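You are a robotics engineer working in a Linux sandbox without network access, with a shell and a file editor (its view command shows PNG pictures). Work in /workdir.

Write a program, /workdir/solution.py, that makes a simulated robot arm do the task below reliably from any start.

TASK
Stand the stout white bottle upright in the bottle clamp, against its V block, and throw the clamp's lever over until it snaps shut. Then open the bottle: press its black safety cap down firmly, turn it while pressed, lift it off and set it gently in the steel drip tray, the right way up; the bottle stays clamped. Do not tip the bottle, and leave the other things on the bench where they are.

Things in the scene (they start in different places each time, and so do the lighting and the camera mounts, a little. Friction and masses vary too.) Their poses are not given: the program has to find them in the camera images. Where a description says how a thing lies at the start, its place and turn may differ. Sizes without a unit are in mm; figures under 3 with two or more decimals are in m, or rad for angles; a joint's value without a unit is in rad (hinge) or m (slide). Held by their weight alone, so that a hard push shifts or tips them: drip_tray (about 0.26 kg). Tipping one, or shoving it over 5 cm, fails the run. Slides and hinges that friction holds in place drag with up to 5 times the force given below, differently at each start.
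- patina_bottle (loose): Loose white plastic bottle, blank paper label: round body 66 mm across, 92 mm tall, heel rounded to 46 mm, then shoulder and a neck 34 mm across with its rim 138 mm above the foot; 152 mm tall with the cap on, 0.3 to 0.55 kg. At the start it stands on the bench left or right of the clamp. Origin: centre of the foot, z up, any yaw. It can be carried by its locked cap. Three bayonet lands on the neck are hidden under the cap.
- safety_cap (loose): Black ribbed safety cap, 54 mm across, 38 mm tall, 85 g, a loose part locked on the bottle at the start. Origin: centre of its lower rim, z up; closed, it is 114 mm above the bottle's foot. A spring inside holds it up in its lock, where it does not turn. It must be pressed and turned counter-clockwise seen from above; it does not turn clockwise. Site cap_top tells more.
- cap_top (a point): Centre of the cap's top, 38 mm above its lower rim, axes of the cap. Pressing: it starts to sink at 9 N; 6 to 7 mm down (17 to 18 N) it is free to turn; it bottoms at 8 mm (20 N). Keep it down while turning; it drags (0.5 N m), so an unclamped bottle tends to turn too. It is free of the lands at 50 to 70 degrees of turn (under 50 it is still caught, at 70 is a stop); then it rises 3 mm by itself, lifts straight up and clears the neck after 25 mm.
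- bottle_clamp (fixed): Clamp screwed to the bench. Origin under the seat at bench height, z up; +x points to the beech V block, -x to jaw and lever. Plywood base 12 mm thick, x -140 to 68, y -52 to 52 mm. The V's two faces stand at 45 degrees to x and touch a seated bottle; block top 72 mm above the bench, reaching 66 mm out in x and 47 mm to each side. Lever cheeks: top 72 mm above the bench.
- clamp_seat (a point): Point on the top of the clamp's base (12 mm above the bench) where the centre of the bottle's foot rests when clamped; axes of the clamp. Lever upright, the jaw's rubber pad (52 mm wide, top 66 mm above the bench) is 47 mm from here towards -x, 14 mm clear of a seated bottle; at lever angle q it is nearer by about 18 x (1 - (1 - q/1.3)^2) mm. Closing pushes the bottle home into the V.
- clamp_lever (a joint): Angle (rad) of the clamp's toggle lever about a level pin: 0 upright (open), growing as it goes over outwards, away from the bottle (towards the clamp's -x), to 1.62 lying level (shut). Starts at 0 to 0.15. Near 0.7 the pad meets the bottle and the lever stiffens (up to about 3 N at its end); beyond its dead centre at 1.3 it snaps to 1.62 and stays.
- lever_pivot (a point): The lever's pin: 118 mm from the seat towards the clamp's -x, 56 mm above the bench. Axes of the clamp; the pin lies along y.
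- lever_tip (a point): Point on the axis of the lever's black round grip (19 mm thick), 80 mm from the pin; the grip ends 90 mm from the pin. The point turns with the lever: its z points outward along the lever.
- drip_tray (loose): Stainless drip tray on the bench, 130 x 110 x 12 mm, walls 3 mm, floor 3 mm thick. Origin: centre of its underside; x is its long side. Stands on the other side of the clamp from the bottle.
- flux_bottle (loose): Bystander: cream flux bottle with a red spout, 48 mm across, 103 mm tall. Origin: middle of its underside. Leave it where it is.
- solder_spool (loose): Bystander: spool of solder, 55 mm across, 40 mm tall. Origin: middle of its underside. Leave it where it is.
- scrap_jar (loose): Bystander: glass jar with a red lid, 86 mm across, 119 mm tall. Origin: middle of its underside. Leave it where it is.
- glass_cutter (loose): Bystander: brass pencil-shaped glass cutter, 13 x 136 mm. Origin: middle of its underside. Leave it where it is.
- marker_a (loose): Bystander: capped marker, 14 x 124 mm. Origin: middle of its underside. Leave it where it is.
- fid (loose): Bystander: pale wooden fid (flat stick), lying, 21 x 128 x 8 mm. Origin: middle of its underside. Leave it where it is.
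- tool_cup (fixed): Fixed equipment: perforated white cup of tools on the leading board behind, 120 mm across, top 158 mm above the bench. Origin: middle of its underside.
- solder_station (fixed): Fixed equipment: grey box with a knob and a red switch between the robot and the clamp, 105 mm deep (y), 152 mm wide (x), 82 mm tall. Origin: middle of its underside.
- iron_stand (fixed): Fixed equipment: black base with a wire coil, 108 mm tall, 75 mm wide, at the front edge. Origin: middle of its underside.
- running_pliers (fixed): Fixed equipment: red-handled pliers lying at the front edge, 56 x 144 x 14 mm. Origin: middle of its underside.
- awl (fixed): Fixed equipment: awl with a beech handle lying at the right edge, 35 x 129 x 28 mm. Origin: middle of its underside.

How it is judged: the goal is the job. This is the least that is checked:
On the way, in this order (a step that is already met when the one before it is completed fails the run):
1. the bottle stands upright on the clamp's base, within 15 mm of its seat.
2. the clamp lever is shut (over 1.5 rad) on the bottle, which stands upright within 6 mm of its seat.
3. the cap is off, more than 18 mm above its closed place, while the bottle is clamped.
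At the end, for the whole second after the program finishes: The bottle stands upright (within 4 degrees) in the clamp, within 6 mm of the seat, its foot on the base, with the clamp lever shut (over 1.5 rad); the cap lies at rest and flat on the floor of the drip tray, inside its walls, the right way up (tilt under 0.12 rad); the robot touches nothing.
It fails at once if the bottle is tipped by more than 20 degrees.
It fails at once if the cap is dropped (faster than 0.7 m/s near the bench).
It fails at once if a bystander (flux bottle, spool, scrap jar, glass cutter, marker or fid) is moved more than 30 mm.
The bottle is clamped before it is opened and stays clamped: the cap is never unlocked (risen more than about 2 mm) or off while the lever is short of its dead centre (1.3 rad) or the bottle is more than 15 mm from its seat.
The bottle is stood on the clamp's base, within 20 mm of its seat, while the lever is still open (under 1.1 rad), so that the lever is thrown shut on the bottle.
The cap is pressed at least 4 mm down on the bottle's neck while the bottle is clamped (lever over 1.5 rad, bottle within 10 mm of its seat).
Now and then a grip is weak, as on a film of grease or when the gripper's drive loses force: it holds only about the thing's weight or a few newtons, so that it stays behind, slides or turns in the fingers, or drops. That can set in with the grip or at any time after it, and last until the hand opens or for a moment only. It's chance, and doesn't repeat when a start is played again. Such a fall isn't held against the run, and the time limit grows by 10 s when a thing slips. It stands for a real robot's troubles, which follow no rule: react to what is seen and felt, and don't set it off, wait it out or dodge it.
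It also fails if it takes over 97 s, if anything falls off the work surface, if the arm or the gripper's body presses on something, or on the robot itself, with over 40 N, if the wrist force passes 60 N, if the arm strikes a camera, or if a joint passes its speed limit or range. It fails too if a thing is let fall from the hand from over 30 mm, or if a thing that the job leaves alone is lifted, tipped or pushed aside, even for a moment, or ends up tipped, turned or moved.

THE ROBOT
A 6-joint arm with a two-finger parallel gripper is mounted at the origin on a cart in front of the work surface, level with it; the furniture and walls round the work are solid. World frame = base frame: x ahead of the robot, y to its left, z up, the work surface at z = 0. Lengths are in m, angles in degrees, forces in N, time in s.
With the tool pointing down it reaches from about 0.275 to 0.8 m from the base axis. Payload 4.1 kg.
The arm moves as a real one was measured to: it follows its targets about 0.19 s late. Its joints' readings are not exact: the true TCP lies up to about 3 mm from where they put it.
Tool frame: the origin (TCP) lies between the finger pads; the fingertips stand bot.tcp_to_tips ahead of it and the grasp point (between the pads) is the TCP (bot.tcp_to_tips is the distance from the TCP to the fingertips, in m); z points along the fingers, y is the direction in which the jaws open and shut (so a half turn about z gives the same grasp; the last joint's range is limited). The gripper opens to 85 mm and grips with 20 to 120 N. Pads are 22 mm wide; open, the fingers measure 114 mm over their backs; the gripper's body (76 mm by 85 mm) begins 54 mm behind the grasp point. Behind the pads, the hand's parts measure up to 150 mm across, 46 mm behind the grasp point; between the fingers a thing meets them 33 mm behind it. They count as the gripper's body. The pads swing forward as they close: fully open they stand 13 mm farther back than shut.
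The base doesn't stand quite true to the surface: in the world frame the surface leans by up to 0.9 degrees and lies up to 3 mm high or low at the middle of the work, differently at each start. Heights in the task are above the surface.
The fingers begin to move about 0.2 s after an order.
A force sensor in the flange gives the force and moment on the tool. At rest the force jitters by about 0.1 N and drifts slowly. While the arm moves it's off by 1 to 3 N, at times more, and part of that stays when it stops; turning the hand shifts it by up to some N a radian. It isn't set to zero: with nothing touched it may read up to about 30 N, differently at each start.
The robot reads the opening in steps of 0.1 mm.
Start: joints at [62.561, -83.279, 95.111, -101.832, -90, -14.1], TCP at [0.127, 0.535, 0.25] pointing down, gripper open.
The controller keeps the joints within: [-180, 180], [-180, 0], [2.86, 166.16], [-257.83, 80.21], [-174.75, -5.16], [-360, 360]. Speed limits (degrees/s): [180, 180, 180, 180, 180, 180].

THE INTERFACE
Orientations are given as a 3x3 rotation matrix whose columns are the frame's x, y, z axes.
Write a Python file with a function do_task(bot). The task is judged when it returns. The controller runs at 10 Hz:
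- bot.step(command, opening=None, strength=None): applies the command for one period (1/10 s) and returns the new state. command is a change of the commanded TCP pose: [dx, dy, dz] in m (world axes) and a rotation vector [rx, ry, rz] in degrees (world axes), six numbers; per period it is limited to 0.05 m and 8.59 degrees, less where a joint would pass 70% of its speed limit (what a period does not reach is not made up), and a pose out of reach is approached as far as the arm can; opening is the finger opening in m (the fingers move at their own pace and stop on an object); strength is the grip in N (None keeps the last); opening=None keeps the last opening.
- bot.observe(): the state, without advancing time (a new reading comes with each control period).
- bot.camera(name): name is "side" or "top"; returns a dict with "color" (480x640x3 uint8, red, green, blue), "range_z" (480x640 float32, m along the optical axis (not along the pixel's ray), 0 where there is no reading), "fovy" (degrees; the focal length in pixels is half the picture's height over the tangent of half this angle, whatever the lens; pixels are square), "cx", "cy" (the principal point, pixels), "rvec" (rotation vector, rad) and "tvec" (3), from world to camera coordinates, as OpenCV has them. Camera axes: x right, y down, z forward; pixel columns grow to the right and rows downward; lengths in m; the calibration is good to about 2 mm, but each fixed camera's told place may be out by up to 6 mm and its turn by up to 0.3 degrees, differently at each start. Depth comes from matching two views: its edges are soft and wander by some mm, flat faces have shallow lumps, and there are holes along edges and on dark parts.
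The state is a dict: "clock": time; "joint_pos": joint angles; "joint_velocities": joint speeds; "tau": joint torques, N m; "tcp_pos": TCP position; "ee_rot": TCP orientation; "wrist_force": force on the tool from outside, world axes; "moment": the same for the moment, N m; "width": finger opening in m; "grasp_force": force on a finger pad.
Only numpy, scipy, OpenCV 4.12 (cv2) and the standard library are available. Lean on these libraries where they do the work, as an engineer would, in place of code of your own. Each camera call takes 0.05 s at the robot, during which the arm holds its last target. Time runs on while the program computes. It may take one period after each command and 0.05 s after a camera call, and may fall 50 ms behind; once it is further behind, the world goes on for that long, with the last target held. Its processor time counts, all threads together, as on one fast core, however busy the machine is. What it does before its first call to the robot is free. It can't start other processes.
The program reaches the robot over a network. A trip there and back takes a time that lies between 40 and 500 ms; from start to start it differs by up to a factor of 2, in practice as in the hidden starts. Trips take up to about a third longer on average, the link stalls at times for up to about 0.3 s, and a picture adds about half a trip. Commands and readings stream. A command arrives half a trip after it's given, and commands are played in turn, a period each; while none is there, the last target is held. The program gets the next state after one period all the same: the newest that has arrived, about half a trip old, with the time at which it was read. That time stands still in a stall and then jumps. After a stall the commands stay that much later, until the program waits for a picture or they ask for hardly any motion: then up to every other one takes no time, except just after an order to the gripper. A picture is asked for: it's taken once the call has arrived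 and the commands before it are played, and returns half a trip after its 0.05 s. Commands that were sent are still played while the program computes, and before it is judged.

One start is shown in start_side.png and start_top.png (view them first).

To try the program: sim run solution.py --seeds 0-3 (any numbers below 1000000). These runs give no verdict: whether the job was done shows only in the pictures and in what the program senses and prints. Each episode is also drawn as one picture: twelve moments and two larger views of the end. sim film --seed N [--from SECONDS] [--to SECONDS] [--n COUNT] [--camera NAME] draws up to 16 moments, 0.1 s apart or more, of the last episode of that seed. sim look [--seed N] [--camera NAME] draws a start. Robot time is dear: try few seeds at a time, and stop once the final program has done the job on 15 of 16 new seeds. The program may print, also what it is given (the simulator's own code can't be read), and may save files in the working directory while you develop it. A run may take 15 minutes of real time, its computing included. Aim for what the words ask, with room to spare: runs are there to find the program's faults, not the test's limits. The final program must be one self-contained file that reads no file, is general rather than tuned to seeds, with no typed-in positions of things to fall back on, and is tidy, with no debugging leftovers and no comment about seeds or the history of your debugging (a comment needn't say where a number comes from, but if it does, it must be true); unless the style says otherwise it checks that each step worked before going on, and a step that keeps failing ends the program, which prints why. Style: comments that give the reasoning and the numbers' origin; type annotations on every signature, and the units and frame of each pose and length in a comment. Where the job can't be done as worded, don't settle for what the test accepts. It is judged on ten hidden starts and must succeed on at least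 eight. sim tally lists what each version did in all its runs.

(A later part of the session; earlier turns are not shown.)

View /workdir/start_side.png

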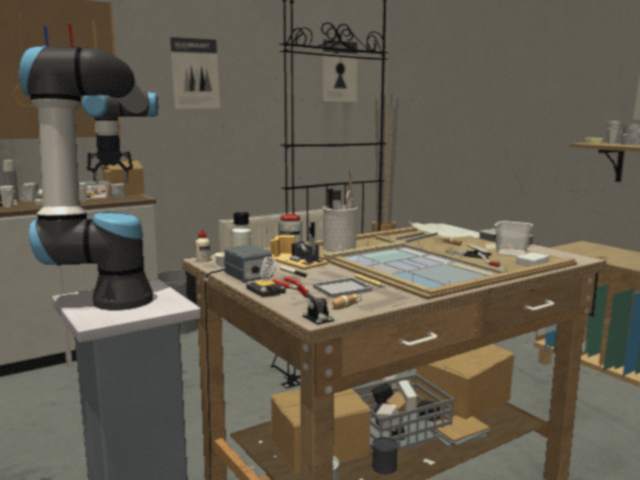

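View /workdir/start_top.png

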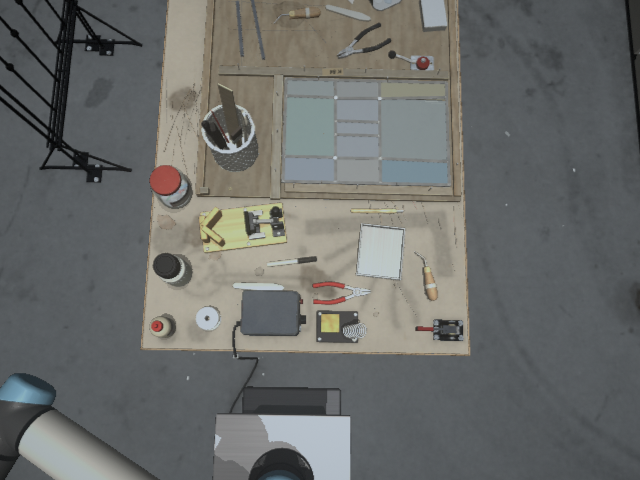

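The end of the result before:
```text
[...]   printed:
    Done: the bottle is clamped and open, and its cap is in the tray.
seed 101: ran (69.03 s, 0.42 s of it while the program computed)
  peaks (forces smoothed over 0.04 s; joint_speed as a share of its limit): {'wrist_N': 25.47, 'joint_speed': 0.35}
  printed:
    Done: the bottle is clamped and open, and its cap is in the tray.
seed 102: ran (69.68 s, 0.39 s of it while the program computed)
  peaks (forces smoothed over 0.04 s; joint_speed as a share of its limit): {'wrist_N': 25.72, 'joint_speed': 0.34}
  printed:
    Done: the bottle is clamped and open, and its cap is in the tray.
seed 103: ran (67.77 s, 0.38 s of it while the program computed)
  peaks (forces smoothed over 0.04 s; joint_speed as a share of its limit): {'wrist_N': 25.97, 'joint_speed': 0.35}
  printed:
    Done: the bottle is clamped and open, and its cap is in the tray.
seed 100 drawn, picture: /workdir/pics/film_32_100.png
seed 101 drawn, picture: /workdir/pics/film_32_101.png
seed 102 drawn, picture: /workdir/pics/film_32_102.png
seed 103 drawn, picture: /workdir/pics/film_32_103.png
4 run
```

```bash
cd /workdir; sim run solution.py --seeds 104-109 | grep -v -e drawn -e printed: | sed 's/(forces.*limit)//'; sim tally | tail -3
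```

```text
seed 104: ran (81.12 s, 0.42 s of it while the program computed)
  peaks : {'wrist_N': 29.31, 'joint_speed': 0.35}
    The bottle is not at its seat; gripping it afresh.
    Done: the bottle is clamped and open, and its cap is in the tray.
seed 105: ran (68.42 s, 0.41 s of it while the program computed)
  peaks : {'wrist_N': 25.69, 'joint_speed': 0.35}
    Done: the bottle is clamped and open, and its cap is in the tray.
seed 106: ran (69.28 s, 0.41 s of it while the program computed)
  peaks : {'wrist_N': 26.1, 'joint_speed': 0.35}
    Done: the bottle is clamped and open, and its cap is in the tray.
seed 107: ran (69.28 s, 0.4 s of it while the program computed)
  peaks : {'wrist_N': 25.03, 'joint_speed': 0.35}
    Done: the bottle is clamped and open, and its cap is in the tray.
seed 108: ran (68.26 s, 0.41 s of it while the program computed)
  peaks : {'wrist_N': 22.34, 'joint_speed': 0.35}
    Done: the bottle is clamped and open, and its cap is in the tray.
seed 109: ran (68.79 s, 0.34 s of it while the program computed)
  peaks : {'wrist_N': 26.01, 'joint_speed': 0.35}
    Done: the bottle is clamped and open, and its cap is in the tray.
6 run
version 8, dev.py: 1 runs, on seeds 10; peak wrist force 26 N, highest fall 122 mm, largest shift of a thing to be left alone 0 mm
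version 9, dev.py: 1 runs, on seeds 11; peak wrist force 26 N, highest fall 2 mm, largest shift of a thing to be left alone 0 mm
version 10, solution.py as it stands: 10 runs, on seeds 100-109; peak wrist force 29 N, highest fall 0 mm, largest shift of a thing to be left alone 0 mm
```

```bash
cd /workdir; sim film --seed 104 --from 9 --to 35 --n 16 --camera top; cp $(ls -t pics/part*104.png | head -1) pics/a.png
```

View /workdir/pics/a.png

```text
picture: /workdir/pics/part_1_104.png
```

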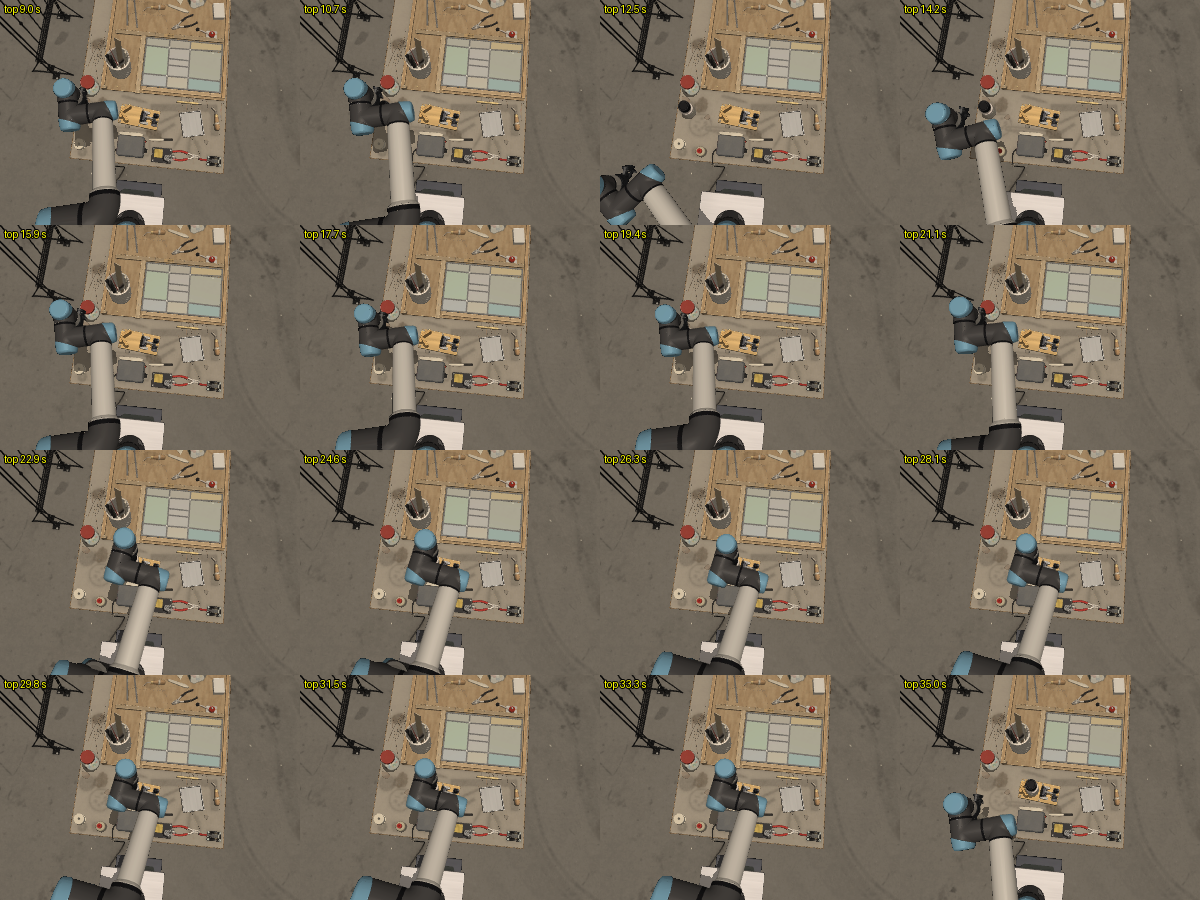

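```bash
cd /workdir; sim film --seed 104 --from 7.5 --to 10.5 --n 16 --camera side; python3 -c "
import cv2,glob,numpy as np
im=cv2.imread(sorted(glob.glob('pics/part*104.png'))[-1]);h,w=im.shape[0]//4,im.shape[1]//4
t=[cv2.resize(im[r*h+60:r*h+135,c*w+90:c*w+140],None,fx=4,fy=4,interpolation=2) for r in range(4) for c in range(4)]
cv2.imwrite('pics/a.png',np.vstack([np.hstack(t[:8]),np.hstack(t[8:])]))"
```

View /workdir/pics/a.png

```text
picture: /workdir/pics/part_2_104.png
```

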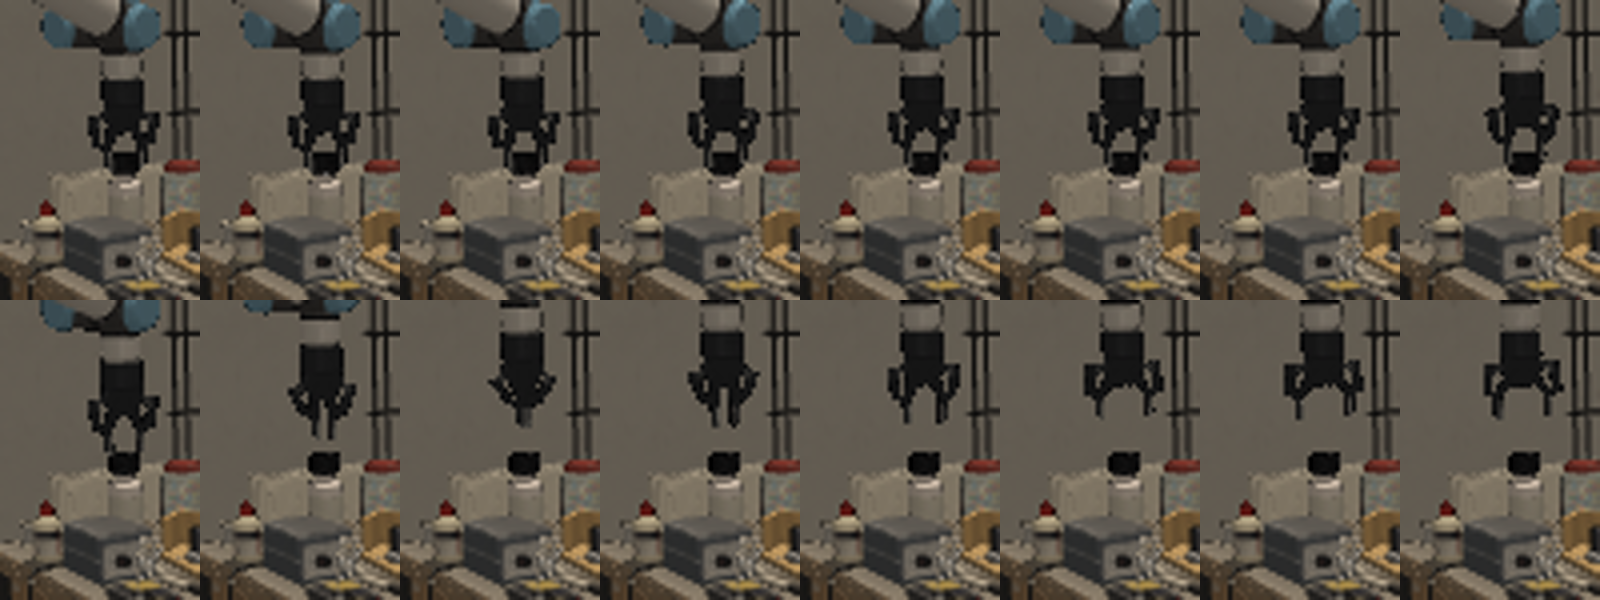

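```bash
cd /workdir; sim run solution.py --seeds 110-115 | grep -v -e drawn -e printed: | sed 's/(forces.*limit)//'; sim tally | tail -9; python3 -c "
import cv2,glob,numpy as np
t=[cv2.resize(cv2.imread(glob.glob('pics/film_*_%d.png'%s)[-1])[830:1010,135:465],None,fx=1.5,fy=1.5,interpolation=2) for s in range(100,116)]
cv2.imwrite('pics/a.png',np.vstack([np.hstack(t[i:i+4]) for i in range(0,16,4)]))"
```

View /workdir/pics/a.png

```text
seed 110: ran (67.66 s, 0.39 s of it while the program computed)
  peaks : {'wrist_N': 25.7, 'joint_speed': 0.35}
    Done: the bottle is clamped and open, and its cap is in the tray.
seed 111: ran (69.48 s, 0.38 s of it while the program computed)
  peaks : {'wrist_N': 27.15, 'joint_speed': 0.35}
    Done: the bottle is clamped and open, and its cap is in the tray.
seed 112: ran (74.32 s, 0.4 s of it while the program computed)
  peaks : {'wrist_N': 27.65, 'joint_speed': 0.35}
    The cap has not come off; gripping it afresh.
    Done: the bottle is clamped and open, and its cap is in the tray.
seed 113: ran (71.89 s, 0.4 s of it while the program computed)
  peaks : {'wrist_N': 26.79, 'joint_speed': 0.35}
    The cap has not come off; gripping it afresh.
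    Done: the bottle is clamped and open, and its cap is in the tray.
seed 114: ran (68.28 s, 0.42 s of it while the program computed)
  peaks : {'wrist_N': 25.55, 'joint_speed': 0.35}
    Done: the bottle is clamped and open, and its cap is in the tray.
seed 115: ran (68.83 s, 0.41 s of it while the program computed)
  peaks : {'wrist_N': 24.2, 'joint_speed': 0.35}
    Done: the bottle is clamped and open, and its cap is in the tray.
6 run
version 2, grab2.py: 1 runs, on seeds 0; peak wrist force 1 N, highest fall 0 mm, largest shift of a thing to be left alone 0 mm
version 3, dev.py: 1 runs, on seeds 0; peak wrist force 28 N, highest fall 0 mm, largest shift of a thing to be left alone 0 mm
version 4, dev.py: 4 runs, on seeds 1-4; peak wrist force 34 N, highest fall 1 mm, largest shift of a thing to be left alone 0 mm
version 5, dev.py: 6 runs, on seeds 2,5-9; peak wrist force 28 N, highest fall 0 mm, largest shift of a thing to be left alone 0 mm
version 6, dev.py: 1 runs, on seeds 10; peak wrist force 27 N, highest fall 2 mm, largest shift of a thing to be left alone 0 mm
version 7, dev.py: 1 runs, on seeds 11; peak wrist force 26 N, highest fall 3 mm, largest shift of a thing to be left alone 0 mm
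version 8, dev.py: 1 runs, on seeds 10; peak wrist force 26 N, highest fall 122 mm, largest shift of a thing to be left alone 0 mm
version 9, dev.py: 1 runs, on seeds 11; peak wrist force 26 N, highest fall 2 mm, largest shift of a thing to be left alone 0 mm
version 10, solution.py as it stands: 16 runs, on seeds 100-115; peak wrist force 29 N, highest fall 0 mm, largest shift of a thing to be left alone 0 mm
```

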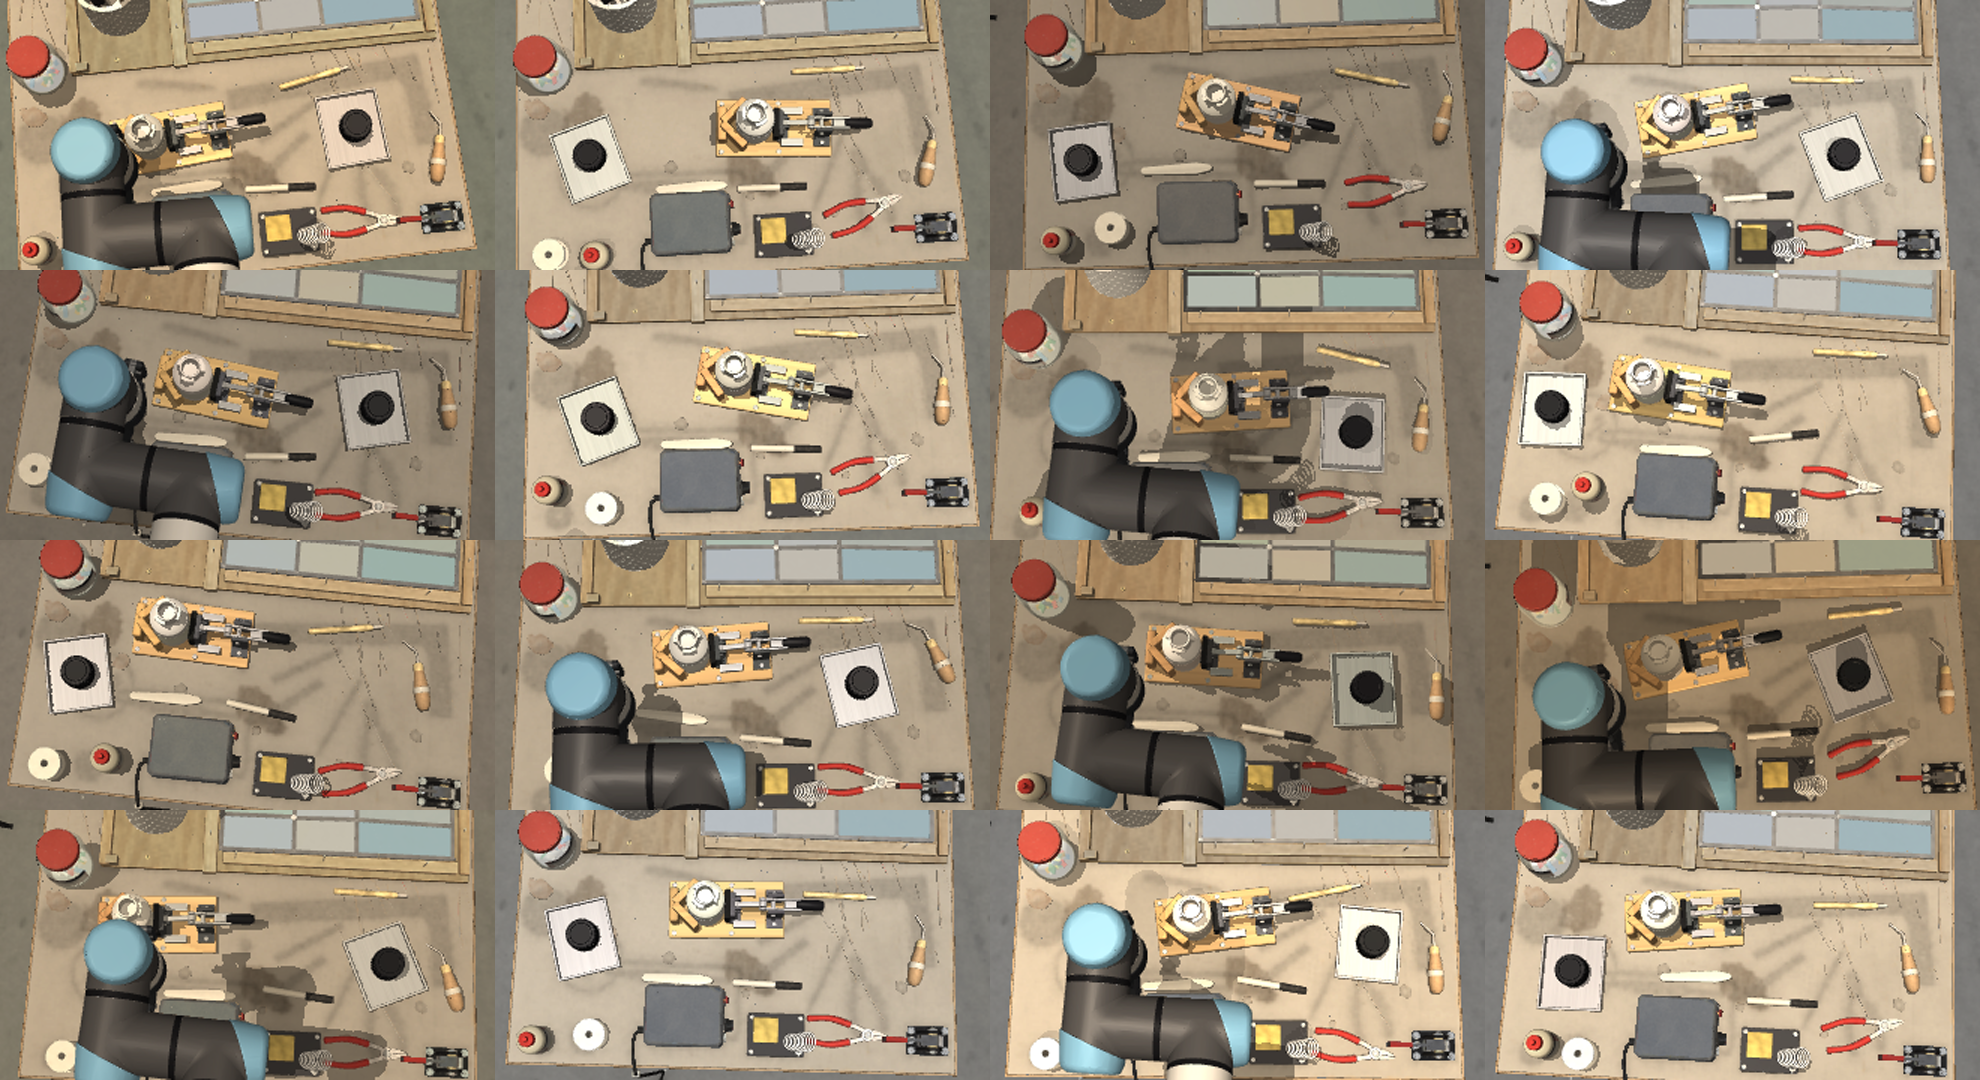

